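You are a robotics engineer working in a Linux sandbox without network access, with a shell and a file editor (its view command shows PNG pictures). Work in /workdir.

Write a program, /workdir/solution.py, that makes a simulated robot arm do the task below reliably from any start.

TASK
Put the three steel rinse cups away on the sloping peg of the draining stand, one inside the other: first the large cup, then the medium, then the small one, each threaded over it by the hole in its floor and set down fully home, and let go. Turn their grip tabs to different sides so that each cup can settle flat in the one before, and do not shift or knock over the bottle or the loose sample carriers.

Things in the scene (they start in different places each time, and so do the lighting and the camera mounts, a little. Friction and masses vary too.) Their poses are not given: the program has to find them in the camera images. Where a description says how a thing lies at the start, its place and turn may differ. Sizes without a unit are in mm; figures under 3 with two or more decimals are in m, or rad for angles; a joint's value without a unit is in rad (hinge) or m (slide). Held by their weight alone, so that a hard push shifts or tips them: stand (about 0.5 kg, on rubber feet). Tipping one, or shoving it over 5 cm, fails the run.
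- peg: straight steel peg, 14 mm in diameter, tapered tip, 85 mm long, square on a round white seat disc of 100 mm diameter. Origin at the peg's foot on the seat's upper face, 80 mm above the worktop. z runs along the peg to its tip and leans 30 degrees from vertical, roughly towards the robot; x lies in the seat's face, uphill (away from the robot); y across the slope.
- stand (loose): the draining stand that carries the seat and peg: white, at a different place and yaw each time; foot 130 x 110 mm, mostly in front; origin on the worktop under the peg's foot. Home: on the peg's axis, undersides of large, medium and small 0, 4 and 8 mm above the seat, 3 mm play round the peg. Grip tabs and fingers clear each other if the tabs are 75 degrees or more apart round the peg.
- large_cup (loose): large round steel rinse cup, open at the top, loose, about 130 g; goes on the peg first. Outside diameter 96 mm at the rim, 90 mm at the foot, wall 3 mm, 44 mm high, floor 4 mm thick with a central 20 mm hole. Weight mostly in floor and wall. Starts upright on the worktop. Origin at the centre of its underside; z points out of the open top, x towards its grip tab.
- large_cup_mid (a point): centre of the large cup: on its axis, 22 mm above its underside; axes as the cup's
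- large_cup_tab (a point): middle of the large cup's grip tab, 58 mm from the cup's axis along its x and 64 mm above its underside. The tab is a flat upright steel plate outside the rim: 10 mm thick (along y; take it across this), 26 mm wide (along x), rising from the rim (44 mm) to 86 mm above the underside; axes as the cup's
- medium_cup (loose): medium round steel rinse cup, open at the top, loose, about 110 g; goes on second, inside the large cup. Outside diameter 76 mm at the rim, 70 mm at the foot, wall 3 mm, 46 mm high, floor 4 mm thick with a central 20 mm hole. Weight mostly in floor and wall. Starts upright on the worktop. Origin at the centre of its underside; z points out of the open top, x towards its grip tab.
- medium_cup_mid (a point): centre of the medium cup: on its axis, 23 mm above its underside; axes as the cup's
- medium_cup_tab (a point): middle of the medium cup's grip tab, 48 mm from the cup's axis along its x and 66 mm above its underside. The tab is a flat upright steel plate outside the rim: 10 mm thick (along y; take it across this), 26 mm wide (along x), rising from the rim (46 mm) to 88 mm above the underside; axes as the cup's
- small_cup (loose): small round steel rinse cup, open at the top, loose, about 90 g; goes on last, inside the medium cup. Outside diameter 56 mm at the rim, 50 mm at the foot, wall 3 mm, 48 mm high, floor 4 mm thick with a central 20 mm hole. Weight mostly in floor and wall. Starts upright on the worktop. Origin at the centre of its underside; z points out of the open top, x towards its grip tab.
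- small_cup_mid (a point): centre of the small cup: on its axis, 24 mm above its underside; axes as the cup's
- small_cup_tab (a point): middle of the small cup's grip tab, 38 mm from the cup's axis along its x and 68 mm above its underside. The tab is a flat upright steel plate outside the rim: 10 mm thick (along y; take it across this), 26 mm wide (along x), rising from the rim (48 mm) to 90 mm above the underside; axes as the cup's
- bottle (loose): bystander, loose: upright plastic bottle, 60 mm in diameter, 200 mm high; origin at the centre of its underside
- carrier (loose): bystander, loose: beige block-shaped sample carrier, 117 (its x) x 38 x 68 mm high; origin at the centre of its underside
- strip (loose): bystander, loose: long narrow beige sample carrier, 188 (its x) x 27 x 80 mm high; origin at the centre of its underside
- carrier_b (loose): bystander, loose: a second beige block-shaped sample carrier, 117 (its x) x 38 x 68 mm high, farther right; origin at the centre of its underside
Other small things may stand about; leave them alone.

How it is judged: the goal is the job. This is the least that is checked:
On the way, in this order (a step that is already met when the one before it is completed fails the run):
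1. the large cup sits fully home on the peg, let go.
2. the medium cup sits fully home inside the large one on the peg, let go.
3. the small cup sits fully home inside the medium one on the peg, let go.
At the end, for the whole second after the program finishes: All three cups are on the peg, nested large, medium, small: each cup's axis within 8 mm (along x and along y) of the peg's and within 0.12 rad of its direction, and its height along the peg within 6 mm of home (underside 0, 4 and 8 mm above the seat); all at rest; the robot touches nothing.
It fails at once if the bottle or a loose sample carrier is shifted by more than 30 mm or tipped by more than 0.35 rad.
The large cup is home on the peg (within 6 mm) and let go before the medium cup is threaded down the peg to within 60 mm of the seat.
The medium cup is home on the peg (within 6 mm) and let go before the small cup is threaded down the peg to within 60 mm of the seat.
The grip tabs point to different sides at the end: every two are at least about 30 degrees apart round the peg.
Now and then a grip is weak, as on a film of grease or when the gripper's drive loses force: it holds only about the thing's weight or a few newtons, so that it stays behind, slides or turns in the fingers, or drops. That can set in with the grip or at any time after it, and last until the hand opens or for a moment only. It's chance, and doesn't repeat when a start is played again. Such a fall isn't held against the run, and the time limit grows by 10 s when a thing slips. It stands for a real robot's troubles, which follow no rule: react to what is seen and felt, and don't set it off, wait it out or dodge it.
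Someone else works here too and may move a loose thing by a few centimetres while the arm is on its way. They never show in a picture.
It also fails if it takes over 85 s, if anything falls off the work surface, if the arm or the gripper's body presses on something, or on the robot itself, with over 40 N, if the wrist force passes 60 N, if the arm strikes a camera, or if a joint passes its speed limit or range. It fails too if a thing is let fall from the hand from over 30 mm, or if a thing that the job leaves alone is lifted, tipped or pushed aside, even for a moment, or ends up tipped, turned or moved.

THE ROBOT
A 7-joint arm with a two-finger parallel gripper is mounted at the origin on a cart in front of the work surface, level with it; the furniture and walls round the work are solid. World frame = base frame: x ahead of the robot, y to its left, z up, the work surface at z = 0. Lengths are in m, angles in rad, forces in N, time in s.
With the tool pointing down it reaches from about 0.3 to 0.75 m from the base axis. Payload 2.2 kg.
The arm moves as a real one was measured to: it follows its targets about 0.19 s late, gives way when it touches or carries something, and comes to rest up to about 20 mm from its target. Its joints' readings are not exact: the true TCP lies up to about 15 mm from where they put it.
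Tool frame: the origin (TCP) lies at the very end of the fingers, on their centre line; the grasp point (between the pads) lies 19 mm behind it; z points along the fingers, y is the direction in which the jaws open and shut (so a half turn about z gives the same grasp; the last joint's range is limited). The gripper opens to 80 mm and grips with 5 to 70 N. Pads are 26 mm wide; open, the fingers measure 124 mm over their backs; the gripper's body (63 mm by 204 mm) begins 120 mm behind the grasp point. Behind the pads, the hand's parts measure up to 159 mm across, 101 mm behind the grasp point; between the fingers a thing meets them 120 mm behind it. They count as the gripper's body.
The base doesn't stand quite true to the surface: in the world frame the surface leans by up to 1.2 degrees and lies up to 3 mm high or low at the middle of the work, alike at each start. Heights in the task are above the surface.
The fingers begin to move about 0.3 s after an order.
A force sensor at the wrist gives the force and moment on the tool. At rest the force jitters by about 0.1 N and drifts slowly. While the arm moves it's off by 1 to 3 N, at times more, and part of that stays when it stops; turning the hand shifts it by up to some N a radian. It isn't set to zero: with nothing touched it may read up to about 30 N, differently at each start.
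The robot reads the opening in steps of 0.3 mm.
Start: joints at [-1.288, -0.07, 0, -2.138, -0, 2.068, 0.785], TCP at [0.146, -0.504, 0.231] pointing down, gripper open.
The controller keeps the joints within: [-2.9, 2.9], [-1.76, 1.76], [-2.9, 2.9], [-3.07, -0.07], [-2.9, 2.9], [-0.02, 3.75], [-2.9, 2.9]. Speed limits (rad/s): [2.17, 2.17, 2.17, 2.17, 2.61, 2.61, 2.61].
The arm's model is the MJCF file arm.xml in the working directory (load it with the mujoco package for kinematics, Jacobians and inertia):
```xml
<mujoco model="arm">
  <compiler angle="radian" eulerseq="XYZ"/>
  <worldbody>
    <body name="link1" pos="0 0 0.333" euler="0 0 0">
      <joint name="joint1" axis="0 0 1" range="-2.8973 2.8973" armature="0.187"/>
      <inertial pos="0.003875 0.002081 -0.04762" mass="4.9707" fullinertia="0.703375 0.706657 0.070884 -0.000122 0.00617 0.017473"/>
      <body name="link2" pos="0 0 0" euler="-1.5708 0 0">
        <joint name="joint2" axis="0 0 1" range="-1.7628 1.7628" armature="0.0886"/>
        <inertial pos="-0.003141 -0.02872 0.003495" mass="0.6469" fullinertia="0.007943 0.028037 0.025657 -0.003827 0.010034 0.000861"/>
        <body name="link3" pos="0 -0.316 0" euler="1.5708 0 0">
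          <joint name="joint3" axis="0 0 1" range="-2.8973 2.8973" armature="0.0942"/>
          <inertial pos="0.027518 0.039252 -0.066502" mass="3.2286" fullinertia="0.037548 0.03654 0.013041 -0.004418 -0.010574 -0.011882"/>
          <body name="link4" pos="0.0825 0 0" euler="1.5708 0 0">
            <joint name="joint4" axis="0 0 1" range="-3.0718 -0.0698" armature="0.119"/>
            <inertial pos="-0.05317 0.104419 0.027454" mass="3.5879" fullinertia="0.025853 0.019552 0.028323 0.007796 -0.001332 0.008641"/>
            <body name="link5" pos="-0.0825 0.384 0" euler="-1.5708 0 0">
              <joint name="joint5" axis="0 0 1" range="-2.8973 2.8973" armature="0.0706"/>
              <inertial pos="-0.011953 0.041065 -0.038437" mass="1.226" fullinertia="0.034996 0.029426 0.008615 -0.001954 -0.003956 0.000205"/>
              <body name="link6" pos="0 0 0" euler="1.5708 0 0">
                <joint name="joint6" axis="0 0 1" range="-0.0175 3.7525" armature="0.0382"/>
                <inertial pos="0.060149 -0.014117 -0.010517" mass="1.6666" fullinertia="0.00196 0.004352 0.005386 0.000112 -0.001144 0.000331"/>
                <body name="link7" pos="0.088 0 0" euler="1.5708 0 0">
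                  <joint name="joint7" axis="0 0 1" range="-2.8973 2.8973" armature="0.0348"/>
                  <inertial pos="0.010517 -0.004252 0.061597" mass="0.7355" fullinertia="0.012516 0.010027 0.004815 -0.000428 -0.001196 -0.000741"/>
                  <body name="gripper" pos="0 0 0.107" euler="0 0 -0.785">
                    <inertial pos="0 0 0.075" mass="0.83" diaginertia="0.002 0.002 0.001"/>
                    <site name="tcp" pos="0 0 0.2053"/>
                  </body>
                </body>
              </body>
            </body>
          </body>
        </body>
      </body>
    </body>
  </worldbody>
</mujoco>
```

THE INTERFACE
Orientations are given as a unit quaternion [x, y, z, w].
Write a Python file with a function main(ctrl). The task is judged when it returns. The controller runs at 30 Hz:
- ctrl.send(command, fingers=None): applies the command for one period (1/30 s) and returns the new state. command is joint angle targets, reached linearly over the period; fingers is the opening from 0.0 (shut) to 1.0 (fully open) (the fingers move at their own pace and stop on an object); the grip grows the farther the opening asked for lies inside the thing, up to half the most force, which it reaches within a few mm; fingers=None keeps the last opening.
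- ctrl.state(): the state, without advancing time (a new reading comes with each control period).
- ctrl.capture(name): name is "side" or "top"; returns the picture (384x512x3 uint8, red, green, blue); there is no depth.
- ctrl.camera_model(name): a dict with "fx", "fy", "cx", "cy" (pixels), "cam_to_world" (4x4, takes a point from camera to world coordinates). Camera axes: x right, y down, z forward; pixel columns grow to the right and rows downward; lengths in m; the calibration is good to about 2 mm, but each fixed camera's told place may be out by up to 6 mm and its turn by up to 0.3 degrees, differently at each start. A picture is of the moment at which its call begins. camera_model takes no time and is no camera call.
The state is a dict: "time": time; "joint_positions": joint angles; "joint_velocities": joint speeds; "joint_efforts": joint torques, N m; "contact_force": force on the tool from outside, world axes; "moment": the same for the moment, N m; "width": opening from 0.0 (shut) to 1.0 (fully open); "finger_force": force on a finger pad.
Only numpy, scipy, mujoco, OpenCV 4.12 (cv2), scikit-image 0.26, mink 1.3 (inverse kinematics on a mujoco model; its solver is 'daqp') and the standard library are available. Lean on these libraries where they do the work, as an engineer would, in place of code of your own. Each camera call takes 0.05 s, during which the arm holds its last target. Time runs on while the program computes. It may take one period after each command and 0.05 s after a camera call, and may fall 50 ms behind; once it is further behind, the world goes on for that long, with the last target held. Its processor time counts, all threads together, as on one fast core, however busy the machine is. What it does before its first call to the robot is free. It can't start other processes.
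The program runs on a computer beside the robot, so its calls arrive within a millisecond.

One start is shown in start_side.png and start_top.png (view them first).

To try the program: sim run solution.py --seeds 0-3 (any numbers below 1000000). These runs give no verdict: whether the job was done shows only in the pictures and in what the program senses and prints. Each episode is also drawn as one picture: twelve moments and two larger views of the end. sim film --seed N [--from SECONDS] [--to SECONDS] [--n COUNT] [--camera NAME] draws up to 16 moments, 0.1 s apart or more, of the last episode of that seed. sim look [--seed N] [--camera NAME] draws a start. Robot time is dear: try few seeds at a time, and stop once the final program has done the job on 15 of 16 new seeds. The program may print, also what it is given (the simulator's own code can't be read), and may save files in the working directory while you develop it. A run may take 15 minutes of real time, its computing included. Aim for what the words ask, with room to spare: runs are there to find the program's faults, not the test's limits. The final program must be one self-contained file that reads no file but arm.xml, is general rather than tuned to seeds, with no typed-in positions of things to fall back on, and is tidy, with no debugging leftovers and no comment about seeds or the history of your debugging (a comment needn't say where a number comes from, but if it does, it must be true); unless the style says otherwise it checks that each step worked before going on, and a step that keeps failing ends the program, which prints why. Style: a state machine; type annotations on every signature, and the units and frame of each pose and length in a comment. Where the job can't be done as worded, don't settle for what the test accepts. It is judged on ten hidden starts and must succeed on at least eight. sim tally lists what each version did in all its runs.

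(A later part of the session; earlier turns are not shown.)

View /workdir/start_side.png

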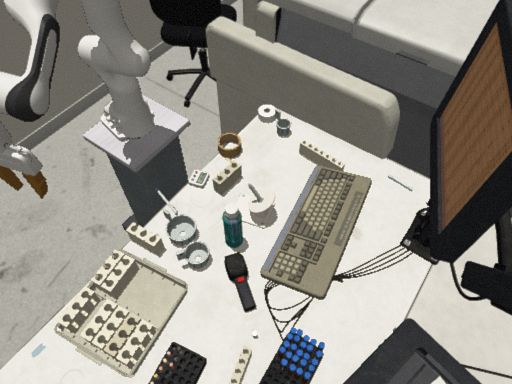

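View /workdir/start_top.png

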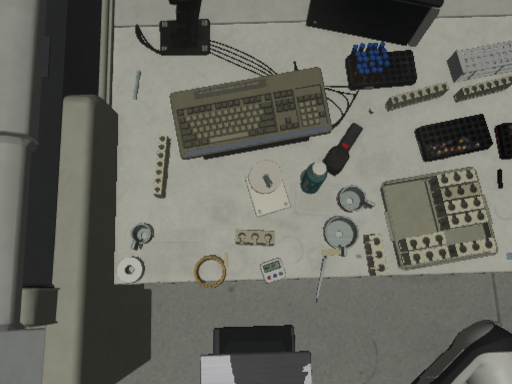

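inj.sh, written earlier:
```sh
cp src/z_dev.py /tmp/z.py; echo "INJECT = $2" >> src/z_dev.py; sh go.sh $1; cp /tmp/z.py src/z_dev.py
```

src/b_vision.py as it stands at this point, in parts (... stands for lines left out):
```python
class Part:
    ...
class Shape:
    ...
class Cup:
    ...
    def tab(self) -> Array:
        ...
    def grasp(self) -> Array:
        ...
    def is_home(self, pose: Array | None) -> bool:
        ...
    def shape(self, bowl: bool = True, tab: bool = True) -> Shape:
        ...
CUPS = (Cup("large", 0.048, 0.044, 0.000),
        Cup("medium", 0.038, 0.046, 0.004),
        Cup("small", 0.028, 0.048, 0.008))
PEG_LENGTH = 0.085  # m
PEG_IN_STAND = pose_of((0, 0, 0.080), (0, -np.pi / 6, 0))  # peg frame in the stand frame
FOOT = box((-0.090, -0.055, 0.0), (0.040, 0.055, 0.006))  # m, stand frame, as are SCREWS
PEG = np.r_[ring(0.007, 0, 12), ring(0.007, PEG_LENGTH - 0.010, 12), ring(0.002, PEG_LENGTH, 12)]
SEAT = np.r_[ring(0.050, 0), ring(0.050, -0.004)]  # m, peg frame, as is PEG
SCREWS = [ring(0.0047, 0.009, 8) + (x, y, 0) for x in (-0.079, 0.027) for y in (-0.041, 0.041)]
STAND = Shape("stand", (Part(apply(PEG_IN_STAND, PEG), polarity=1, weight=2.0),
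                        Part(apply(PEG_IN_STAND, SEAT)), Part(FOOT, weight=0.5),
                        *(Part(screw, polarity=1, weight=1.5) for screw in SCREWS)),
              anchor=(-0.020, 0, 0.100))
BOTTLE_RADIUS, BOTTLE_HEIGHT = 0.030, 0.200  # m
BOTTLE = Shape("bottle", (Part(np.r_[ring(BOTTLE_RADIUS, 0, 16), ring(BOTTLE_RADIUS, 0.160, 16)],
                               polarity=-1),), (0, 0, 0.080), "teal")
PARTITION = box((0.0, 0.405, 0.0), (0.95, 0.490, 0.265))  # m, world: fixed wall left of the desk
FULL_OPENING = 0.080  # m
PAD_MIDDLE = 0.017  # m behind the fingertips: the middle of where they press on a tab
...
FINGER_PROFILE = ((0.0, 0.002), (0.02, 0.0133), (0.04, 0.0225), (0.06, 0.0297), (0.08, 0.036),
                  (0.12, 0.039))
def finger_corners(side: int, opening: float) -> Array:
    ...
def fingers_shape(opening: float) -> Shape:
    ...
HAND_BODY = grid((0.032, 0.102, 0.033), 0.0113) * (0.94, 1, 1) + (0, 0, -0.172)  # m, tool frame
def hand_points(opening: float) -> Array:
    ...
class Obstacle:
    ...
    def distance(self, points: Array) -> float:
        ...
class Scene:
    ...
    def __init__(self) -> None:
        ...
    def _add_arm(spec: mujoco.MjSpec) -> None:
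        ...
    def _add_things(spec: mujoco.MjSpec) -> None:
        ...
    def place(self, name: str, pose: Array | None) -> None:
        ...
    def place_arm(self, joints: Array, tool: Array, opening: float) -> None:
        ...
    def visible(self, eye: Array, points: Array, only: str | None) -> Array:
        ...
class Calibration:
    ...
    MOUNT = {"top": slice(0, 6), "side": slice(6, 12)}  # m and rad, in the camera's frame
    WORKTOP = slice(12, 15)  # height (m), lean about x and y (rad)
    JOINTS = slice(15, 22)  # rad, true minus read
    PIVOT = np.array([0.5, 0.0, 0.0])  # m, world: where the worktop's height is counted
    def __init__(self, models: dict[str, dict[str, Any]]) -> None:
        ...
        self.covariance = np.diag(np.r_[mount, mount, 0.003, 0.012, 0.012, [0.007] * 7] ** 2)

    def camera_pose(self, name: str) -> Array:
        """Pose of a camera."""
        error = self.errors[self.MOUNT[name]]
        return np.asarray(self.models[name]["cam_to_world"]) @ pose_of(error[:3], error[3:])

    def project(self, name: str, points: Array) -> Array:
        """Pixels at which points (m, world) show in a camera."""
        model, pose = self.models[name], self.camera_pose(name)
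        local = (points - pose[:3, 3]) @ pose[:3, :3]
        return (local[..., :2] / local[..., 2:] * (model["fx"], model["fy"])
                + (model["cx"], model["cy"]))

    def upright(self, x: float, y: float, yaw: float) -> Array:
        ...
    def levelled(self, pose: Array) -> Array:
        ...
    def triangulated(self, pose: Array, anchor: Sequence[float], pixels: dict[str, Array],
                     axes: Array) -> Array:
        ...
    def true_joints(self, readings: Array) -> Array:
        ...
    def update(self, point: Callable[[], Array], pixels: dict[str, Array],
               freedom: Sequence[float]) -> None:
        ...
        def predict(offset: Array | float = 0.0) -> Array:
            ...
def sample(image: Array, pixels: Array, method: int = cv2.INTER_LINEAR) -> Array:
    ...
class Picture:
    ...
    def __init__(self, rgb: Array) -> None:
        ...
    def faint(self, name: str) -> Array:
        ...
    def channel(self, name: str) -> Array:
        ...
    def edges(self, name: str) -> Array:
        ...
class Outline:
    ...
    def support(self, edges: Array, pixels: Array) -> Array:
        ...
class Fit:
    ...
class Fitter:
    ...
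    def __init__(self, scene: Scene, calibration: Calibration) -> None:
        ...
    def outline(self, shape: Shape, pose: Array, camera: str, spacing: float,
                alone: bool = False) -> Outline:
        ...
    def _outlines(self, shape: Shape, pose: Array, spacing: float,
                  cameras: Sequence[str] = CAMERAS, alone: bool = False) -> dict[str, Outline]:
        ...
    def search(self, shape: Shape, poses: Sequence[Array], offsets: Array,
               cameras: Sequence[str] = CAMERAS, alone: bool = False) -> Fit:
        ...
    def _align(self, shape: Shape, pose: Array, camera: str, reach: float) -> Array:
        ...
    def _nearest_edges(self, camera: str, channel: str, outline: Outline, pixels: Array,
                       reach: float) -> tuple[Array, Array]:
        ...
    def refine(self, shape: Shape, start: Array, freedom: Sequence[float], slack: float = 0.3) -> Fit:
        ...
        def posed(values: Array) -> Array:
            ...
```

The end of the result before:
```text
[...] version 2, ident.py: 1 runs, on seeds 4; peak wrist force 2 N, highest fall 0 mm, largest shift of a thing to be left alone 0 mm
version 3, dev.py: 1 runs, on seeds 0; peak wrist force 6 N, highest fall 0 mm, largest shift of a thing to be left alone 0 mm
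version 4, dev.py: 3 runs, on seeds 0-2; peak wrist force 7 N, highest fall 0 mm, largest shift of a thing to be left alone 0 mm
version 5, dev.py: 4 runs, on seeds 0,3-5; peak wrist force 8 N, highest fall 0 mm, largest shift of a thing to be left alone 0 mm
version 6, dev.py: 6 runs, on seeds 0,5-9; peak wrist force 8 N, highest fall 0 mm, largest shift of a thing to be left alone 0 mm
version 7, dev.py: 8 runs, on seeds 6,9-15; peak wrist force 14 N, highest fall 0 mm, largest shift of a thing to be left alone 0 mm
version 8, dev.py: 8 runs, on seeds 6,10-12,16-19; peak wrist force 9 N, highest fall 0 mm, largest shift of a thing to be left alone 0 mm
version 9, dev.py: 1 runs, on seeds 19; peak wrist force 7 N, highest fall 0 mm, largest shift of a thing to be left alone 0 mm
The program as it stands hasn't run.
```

```bash
cd /workdir && sed -n 278,415p src/d_job.py; grep -n "def project" -A8 src/b_vision.py
```

```bash
cd /workdir && sh inj.sh 20 "dict(large=('inspect',.5,10.3),small=('lift',1.2,10.0))"
```

```text
        calibration = Calibration({name: ctrl.camera_model(name) for name in CAMERAS})
        self.arm = Arm(ctrl, calibration)
        self.observer = Observer(ctrl, self.arm, calibration)
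        self.scene = self.observer.scene
        self.waiting = list(CUPS)
        self.setbacks = 0
        self.misses = 0  # times in a row that the held cup stuck on the peg
        self.seated = False  # whether the cup was felt to reach its seat in a firm grip
        self.grip = np.eye(4)  # tool pose in the cup frame, before the fingers close
        self.held = np.eye(4)  # cup pose in the tool frame
        self.origin = np.eye(4)  # where the held cup was taken from
        self.bearing = 0.0  # rad, of the held cup's tab round the peg, from uphill

    @property
    def cup(self) -> Cup:
        """The cup being put away."""
        return self.waiting[0]

    def run(self) -> None:
        """Step through the states until the job is done."""
        state = State.SURVEY
        while state is not State.DONE:
            state = getattr(self, state.name.lower())()

    # ---- helpers

    def setback(self, reason: str, remedy: State) -> State:
        """Report a failed step and go on with its remedy, unless this keeps happening."""
        self.setbacks += 1
        if self.setbacks > self.SETBACKS:
            raise JobError(f"{self.cup.name} cup: too many failed tries, the last because {reason}")
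        print(f"{self.cup.name} cup: {reason}; next: {remedy.name.lower()}")
        return remedy

    def move(self, tool: Array, speed: float, stop: Callable[[], bool] | None = None,
             via: Sequence[Array] = ()) -> bool:
        """Move to a tool pose, straight or via others, at a speed (m/s); False if stopped."""
        path = self.arm.route([*via, tool])
        if path is None:
            raise JobError(f"the arm cannot reach {np.round(tool[:3, 3], 3)}")
        return self.arm.follow(path, speed, stop)

    def probe(self, tool: Array, speed: float, limit: float,
              stop: Callable[[], bool] | None = None) -> bool:
        """Like move, but also stop on meeting a force (N)."""
        way = tool[:3, 3] - self.arm.tool()[:3, 3]
        return self.move(tool, speed, Guard(self.arm, way / np.linalg.norm(way), limit, stop))

    def rise(self, height: float, stop: Callable[[], bool] | None = None) -> None:
        """Raise the fingertips straight up to a height (m, world z), unless they are about there."""
        tool = self.arm.tool(self.arm.goal)
        if tool[2, 3] < height - 0.01:
            self.move(shifted(tool, (0, 0, height - tool[2, 3])), self.BRISK, stop)

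    def withdraw(self, distance: float, height: float) -> None:
        """Draw the hand a distance (m) up the peg's axis, then up to a height (m, world z).

        On the way up it turns a little towards the middle of its last joint's range.
        """
        clear = shifted(self.arm.tool(self.arm.goal), distance * self.observer.peg[:3, 2])
        above = shifted(clear, (0, 0, max(height - clear[2, 3], 0.02)))
        self.move(above @ pose_of(turn=(0, 0, -0.1 * self.arm.goal[6])), self.BRISK, via=[clear])

    def look(self, tolerance: float = 0.003) -> None:
        """Come to rest within a tolerance (m) and take pictures."""
        self.arm.settle(tolerance)
        self.observer.look()

    def step_aside(self, side: int) -> None:
        """Take the empty hand out of the cameras' way, to the left (+1) or right (-1), and look."""
        self.rise(self.TRAVEL)
        self.move(hand_pose((0.25, side * 0.25, 0.32), 0, side * 0.6), self.FAST)
        self.look(0.01)

    def open_fingers(self, opening: float) -> bool:
        """Open to a width (m); returns whether the fingers got there."""
        self.arm.opening = opening
        self.arm.hold(1.5, lambda: self.arm.width > opening - 0.004)
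        self.arm.payload = 0.0
        return self.arm.width > opening - 0.004

    def empty(self) -> bool:
        """Whether the fingers have shut on nothing."""
        return self.arm.width < self.EMPTY

    def failing(self) -> bool:
        """Whether the fingers have lost the tab or their force."""
        return self.empty() or self.arm.state["finger_force"] < self.FIRM

    def faltered(self, resume: State) -> State:
        """After a move was stopped by a failing grip: resume only if the cup is still held well."""
        self.look(0.01)
        return self.check_hold(0.002) or self.setback("the grip faltered", resume)

    def tool_for(self, cup_pose: Array) -> Array:
        """The tool pose that brings the held cup to a pose."""
        return cup_pose @ np.linalg.inv(self.held)

    def on_peg(self, height: float, aside: Sequence[float] = (0, 0)) -> Array:
        """Tool pose with the held cup at a height (m) on the peg's axis, or aside (m, peg x, y)."""
        return self.tool_for(self.observer.peg @ pose_of((*aside, height), (0, 0, self.bearing)))

    def take_tab(self, cup_pose: Array) -> str | None:
        """From just above it, grip the tab of the cup at a pose; returns what went wrong."""
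        tool = cup_pose @ self.grip
        guard = Guard(self.arm, -cup_pose[:3, 2], 5.0)
        if not self.move(tool, 0.12, guard, via=[shifted(tool, 0.04 * cup_pose[:3, 2])]):
            return "the fingers met something on the way down"
        self.arm.opening = 0.0
        self.arm.hold(1.5, lambda: self.arm.width < 0.013 and not self.failing())
        if not self.EMPTY < self.arm.width < 0.015:
            return "the fingers did not close on the tab"
        self.held = np.linalg.inv(self.seated_grip())
        self.misses, self.seated = 0, False
        return "the grip is weak" if self.failing() else None

    def check_hold(self, play: float) -> State | None:
        """Measure the cup in the hand, known to about a play (m); returns a remedy if needed."""
        held = self.observer.cup_in_hand(self.cup, self.held, play)
        if self.empty():
            return self.setback("it slipped out of the fingers", State.FIND)
        if self.failing():
            return self.setback("the grip has gone weak", State.PUT_DOWN)
        if held is None:
            return self.setback("it is not seen in the hand", State.PUT_DOWN)
        self.held = held
        slip = difference(self.seated_grip(), np.linalg.inv(held))
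        low = self.arm.tool()[2, 3] < (self.origin @ self.grip)[2, 3] + 0.04  # easily taken afresh
        if np.linalg.norm(slip[3:]) > (0.12 if low else 0.33) or np.linalg.norm(slip[:3]) > 0.016:
            return self.setback("it has slipped in the fingers", State.PUT_DOWN)
        return None

    def seated_grip(self) -> Array:
        """Tool pose in the cup frame once the pads have squared the tab between them."""
        across = np.array([0, np.sign(self.grip[1, 1]), 0])
        square = Rotation.align_vectors([across], [self.grip[:3, 1]])[0].as_matrix()
        grip = pose_of(self.grip[:3, 3] * (1, 0, 1))
        grip[:3, :3] = square @ self.grip[:3, :3]
236:    def project(self, name: str, points: Array) -> Array:
237-        """Pixels at which points (m, world) show in a camera."""
238-        model, pose = self.models[name], self.camera_pose(name)
239-        local = (points - pose[:3, 3]) @ pose[:3, :3]
240-        return (local[..., :2] / local[..., 2:] * (model["fx"], model["fy"])
241-                + (model["cx"], model["cy"]))
242-
243-    def upright(self, x: float, y: float, yaw: float) -> Array:
244-        """Pose of a thing that stands on the worktop at x, y (m, world), turned by yaw (rad)."""
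```

```text
seed 20: ran (74.47 s, 4.57 s of it while the program computed)
  peaks: {'wrist_N': 4.08, 'joint_speed': 0.68}; upsets: ['large_cup was moved 26 mm at 5.4 s']
  printed:
    large cup: it is not where it was; next: find
    large cup: the grip has gone weak; next: put_down
    inject large inspect 23.2
    large cup: the grip has gone weak; next: put_down
    large cup: it is not where it was; next: find
    Stopped: the small cup is not standing upright on the worktop
    tag 342294
  0.0 survey   {'bottle': ([0.674, -0.18], 0), 'stand': ([0.655, 0.092], 1), 'large': ([0.552, -0.159], -121), 'medium': ([0.595, -0.351], 140)} 
  1.1 calibrate  fing:t0.86/s0.93 fing:t0.92/s0.92 bott:t0.82/s0.81
  4.4 approach  fing: bott:t0.82/s0.82 larg:s0.01 larg:s0.41 larg:s0.42
  7.3 find     {'medium': ([0.595, -0.351], 140), 'bottle': ([0.676, -0.172], 0), 'stand': ([0.656, 0.101], 1), 'large': ([0.531, -0.135], -121)} 
 10.3 approach d[-0.5 -0.3 -0.  -0.   0.  -1. ] grip[0. 0. 0.] fing: bott:t0.82/s0.81 larg:t0.63/s0.39 larg:t0.63/s0.39 larg:t0.63/s0.40
 13.0 grasp     
 14.7 lift     q[-0.4  0.2  0.  -2.3  0.   2.5 -0.6] held[0. 0. 0. 0. 0. 0.] larg:t0.51/s0.43 larg:t0.59/s0.47
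 15.4 put_down  larg:t0.51/s0.39 larg:t0.62/s0.47
 17.1 approach d[ 0.6  0.9  0.  -0.   0.  -0.2] grip[0. 0. 0.] fing: bott:t0.82/s0.82 larg:t0.61/s0.39 larg:t0.61/s0.39 larg:t0.61/s0.39
 18.8 grasp     
 20.4 lift     q[-0.4 -0.1 -0.  -2.   0.   1.9 -0.6] held[-0.6 -0.7 -0.2 -0.3  1.   0. ] larg:t0.65/s0.53 larg:t0.64/s0.53
 22.7 inspect  q[ 0.1 -0.4  0.  -2.4 -0.   2.2  0.6] held[-0.6 -0.7 -0.2 -0.3  1.   0. ] stand[ 0. -0.  0.  0.] larg:t0.04/s0.01 larg:t-0.03/s0.13
 24.4 put_down  larg:t-0.01/s-0.05 larg:t0.04/s0.08
 29.3 approach  fing: bott:t0.81/s0.82 larg:t0.02/s-0.01 larg:s-0.04 larg:t0.01/s-0.01
 30.8 find     {'medium': ([0.595, -0.351], 140), 'bottle': ([0.676, -0.171], 0), 'stand': ([0.657, 0.101], 1), 'large': ([0.496, 0.061], 172)} 
 36.3 approach d[-2.3  0.5 -0.2 -0.  -0.   1.1] grip[0. 0. 0.] fing:s0.83 bott:t0.82/s0.82 larg:s0.40 larg:t0.52/s0.40 larg:s0.33
 38.7 grasp     
 40.4 lift     q[ 0.1 -0.4 -0.  -2.3  0.   1.9  1.1] held[ 1.6 -0.1 -2.   0.1  0.2 -0. ] larg:t0.77/s0.39 larg:t0.76/s0.40
 42.6 inspect  q[ 0.2 -0.5  0.  -2.5 -0.1  2.4  1.1] held[ 1.1 -0.4 -1.8  0.  -0.6 -0. ] stand[ 0.2  0.1 -0.1 -0. ] fing:t0.94/s0.77 larg:t0.59/s0.42 larg:t0.58/s0.41 bott:t0.82/s0.82 stan:t0.55/s0.59 stan:t0.55/s0.59
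 43.9 align    q[ 0.1 -0.2  0.  -2.5 -0.1  2.9 -1. ] held[-0.1 -0.7 -1.2 -0.2 -0.2 -0. ] b290 stand[-0.1  0.2 -0.9  0.5] larg:t0.57/s0.50 larg:t0.56/s0.50 stan:t0.55/s0.60 stan:t0.55/s0.60
 45.9 thread   b290 at[ 1.2 -0.7  0.5] Fmax[1.2 1.  3.6] Fend[-0.1  0.2  3.1] 
 50.0 release   
 51.5 verify   pos[-1.6 -1.4 -1.6] tilt1.2 b-75 larg:t0.44/s0.49
 51.8 approach d[ 3.6 -5.5 -1.5 -0.1  0.   0. ] grip[0. 0. 0.] fing:s0.90 bott:t0.82/s0.84 medi:s0.55 medi:s0.54 medi:s0.55
 54.9 grasp     
 56.6 lift     q[-0.5  0.3  0.  -1.6  0.   1.8  1. ] held[ 0.3  0.  -0.2 -0.  -0.7 -0. ] medi:s0.54 medi:s0.51
 58.8 inspect  q[ 0.2 -0.5  0.  -2.5 -0.1  2.4  1.1] held[-0.7 -0.4  0.1 -0.4 -0.9 -0. ] stand[ 0.  -0.4  0.1 -0. ] fing:t0.92/s0.74 medi:t0.63/s0.36 medi:t0.63/s0.35 bott:t0.81/s0.82 stan:t0.44/s0.50 stan:t0.44/s0.50
 60.8 align    q[ 0.1 -0.2  0.1 -2.6 -0.4  2.9  2.1] held[-1.2  0.4  0.  -0.3 -0.8 -0. ] b140 stand[-0.2 -0.4  0.6 -0. ] medi:t0.58/s0.49 medi:t0.58/s0.49 stan:t0.40/s0.52 stan:t0.40/s0.52
 62.2 thread   b140 at[-0.2  2.3  2.8] Fmax[0.8 1.3 4. ] Fend[-0.7 -0.1  3.5] 
 66.4 release   
 68.0 verify   pos[-2.4  0.4  3.4] tilt0.4 b136 medi:t0.49/s0.41
 68.3 approach  

seed 20 drawn, picture: /workdir/pics/film_37_20.png
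1 run
```

View /workdir/pics/film_37_20.png

```bash
cd /workdir && cat show.py; python - <<'P'
import pickle,cv2,numpy as np
R=pickle.load(open('data/r342294.pkl','rb'))
L=R['looks']
ims=[np.hstack([L[i]['top'],L[i]['side']]) for i in (0,-2,-1)]
cv2.imwrite('pics/p.png',cv2.resize(np.vstack(ims),None,fx=1.6,fy=1.6,interpolation=cv2.INTER_CUBIC)[...,::-1])
for f in R['fits']:
    if f['body']=='small': print(f['look'],f['pose'][:3,3].round(3),f['scores'],list(f['pixels']))
P
```

View /workdir/pics/p.png

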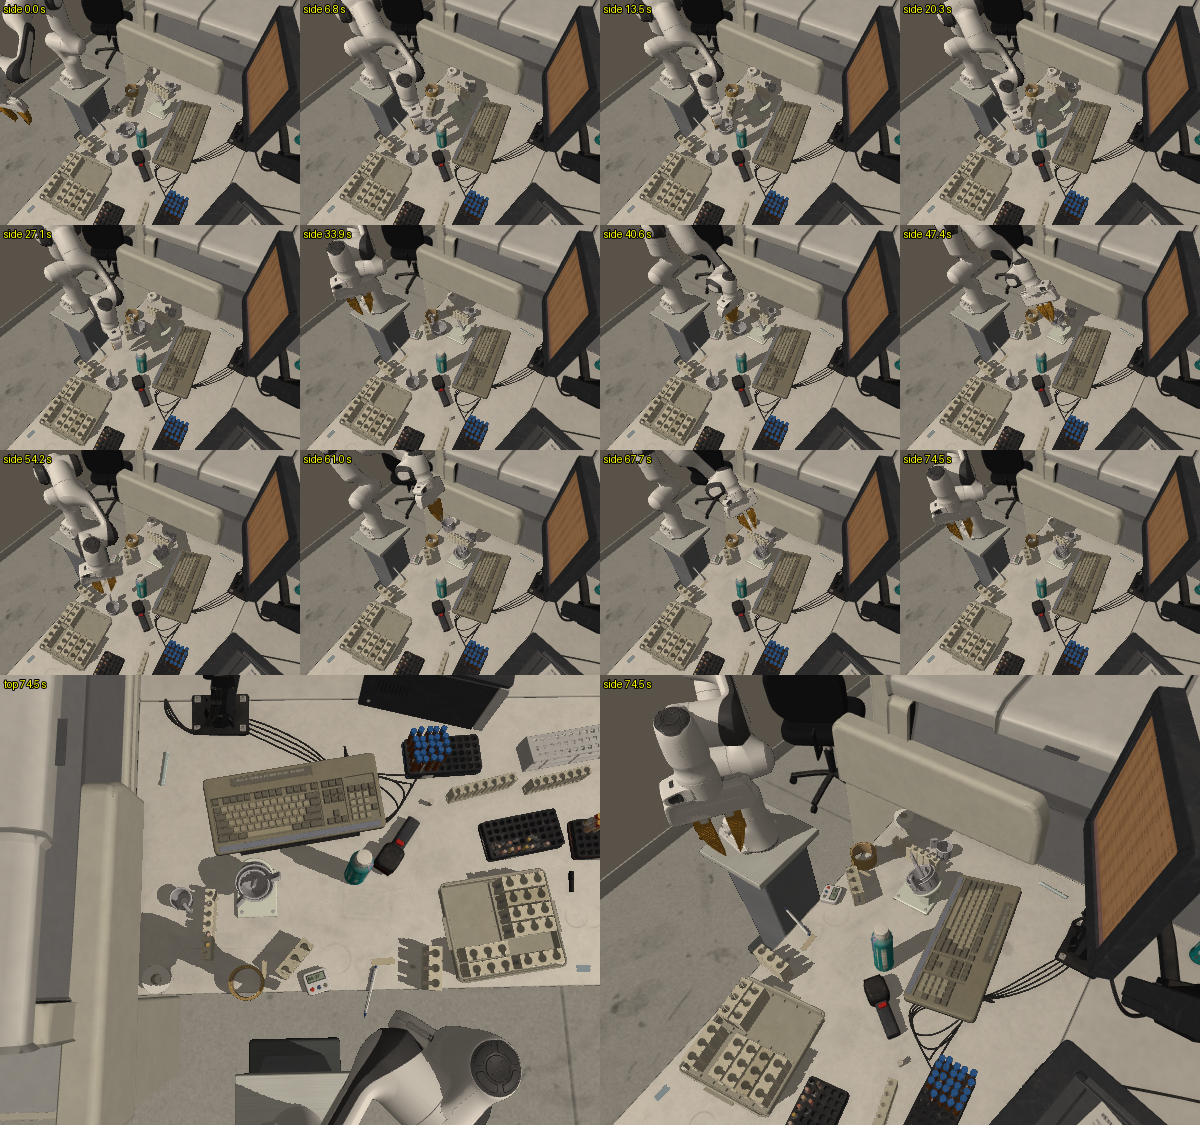

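```text
import pickle,sys
exec(open('solution.py').read())
def restore(R,f):
    S=Scene();C=Calibration(R['models']);C.errors=f['cal'].copy();F=Fitter(S,C);S.data.mocap_pos[:]=f['mp'];S.data.mocap_quat[:]=f['mq'];S.data.qpos[:]=f['q'];S.on_stand=dict(f['on']);mujoco.mj_kinematics(S.model,S.data)
    return F
def shape_of(f,L):
    if f['body'] is None: return fingers_shape(L['s']['width']*.08)
    if f['body']=='stand': return STAND
    if f['body']=='bottle': return BOTTLE
    return [c for c in CUPS if c.name==f['body']][0].shape()
def tile(R,f,size=60,z=4):
    L=R['looks'][f['look']];F=restore(R,f);shape=shape_of(f,L);o=[]
    for cam in CAMERAS:
        ol=F.outline(shape,f['pose'],cam,2);px=F.calibration.project(cam,apply(f['pose'],ol.points));a=F.calibration.project(cam,apply(f['pose'],np.array(shape.anchor)))
        if cam in f['pixels']: px=px+f['pixels'][cam]-a
        c=np.clip(a.astype(int)-size//2,0,(512-size,384-size))
        im=cv2.resize(L[cam][c[1]:c[1]+size,c[0]:c[0]+size],None,fx=z,fy=z,interpolation=cv2.INTER_CUBIC)
        for p in px:cv2.circle(im,tuple(((p-c+.5)*z).astype(int)),1,(255,0,0),-1)
        cv2.putText(im,f"{L['s']['time']:.1f} {L['state'][0]} {f['scores'].get(cam,0):.2f}",(3,15),0,.5,(0,255,0),2);o.append(im)
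    return np.hstack(o)
if __name__=='__main__':
    R=pickle.load(open(f'data/r{sys.argv[1]}.pkl','rb'));t0,t1=map(float,sys.argv[2:4]);sel={}
    for f in R['fits']:
        if t0<=R['looks'][f['look']]['s']['time']<=t1 and f['body'] and f['slack']<1 and (f['look'],f['body']) not in sel or f['body'] and f['slack']<1 and (f['look'],f['body']) in sel and f['score']>sel[f['look'],f['body']]['score']+.05: sel[f['look'],f['body']]=f
    T=[tile(R,f) for f in sel.values()][:28];T+=[T[0]*0]*(-len(T)%4)
    cv2.imwrite('pics/p.png',np.vstack([np.hstack(T[i:i+4]) for i in range(0,len(T),4)])[...,::-1])
0 [ 0.41  -0.5   -0.003] {'top': 0.3784400009071075, 'side': 0.15637152578552438} ['top', 'side']
0 [0.61  0.292 0.001] {'top': 0.36551741540318883, 'side': 0.3926467895507813} ['top', 'side']
0 [0.622 0.324 0.002] {'top': 0.2768056589473924, 'side': 0.376281166534058} ['top', 'side']
0 [ 0.566 -0.172 -0.001] {'top': 0.2826298815755621, 'side': 0.22504573260550897} ['top', 'side']
25 [ 0.41  -0.496 -0.005] {'top': 0.3812889085087873, 'side': 0.14325098421588633} ['top', 'side']
25 [0.61  0.296 0.   ] {'top': 0.3610117309492611, 'side': 0.37824772530608336} ['top', 'side']
25 [ 0.726 -0.208 -0.001] {'top': 0.4206683735052745, 'side': 0.1506861819182829} ['side']
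25 [ 0.458 -0.384 -0.004] {'top': 0.2802514345736632, 'side': 0.19359447943816668} ['top', 'side']
25 [0.625 0.099 0.133] {'top': 0.23272403936116612, 'side': 0.001530747348819035} ['top', 'side']
26 [ 0.41  -0.496 -0.005] {'top': 0.38236703410753814, 'side': 0.15114250423023534} ['top', 'side']
26 [0.61  0.296 0.   ] {'top': 0.3699617731882311, 'side': 0.35684006963130677} ['top', 'side']
26 [ 0.726 -0.208 -0.001] {'top': 0.4203482965628306, 'side': 0.16748879228928146} ['side']
26 [0.622 0.332 0.001] {'top': 0.27548355170269895, 'side': 0.3492461771204852} ['top', 'side']
26 [0.636 0.1   0.112] {'top': 0.29646371683543576, 'side': -0.027425132437195306} ['top', 'side']
```

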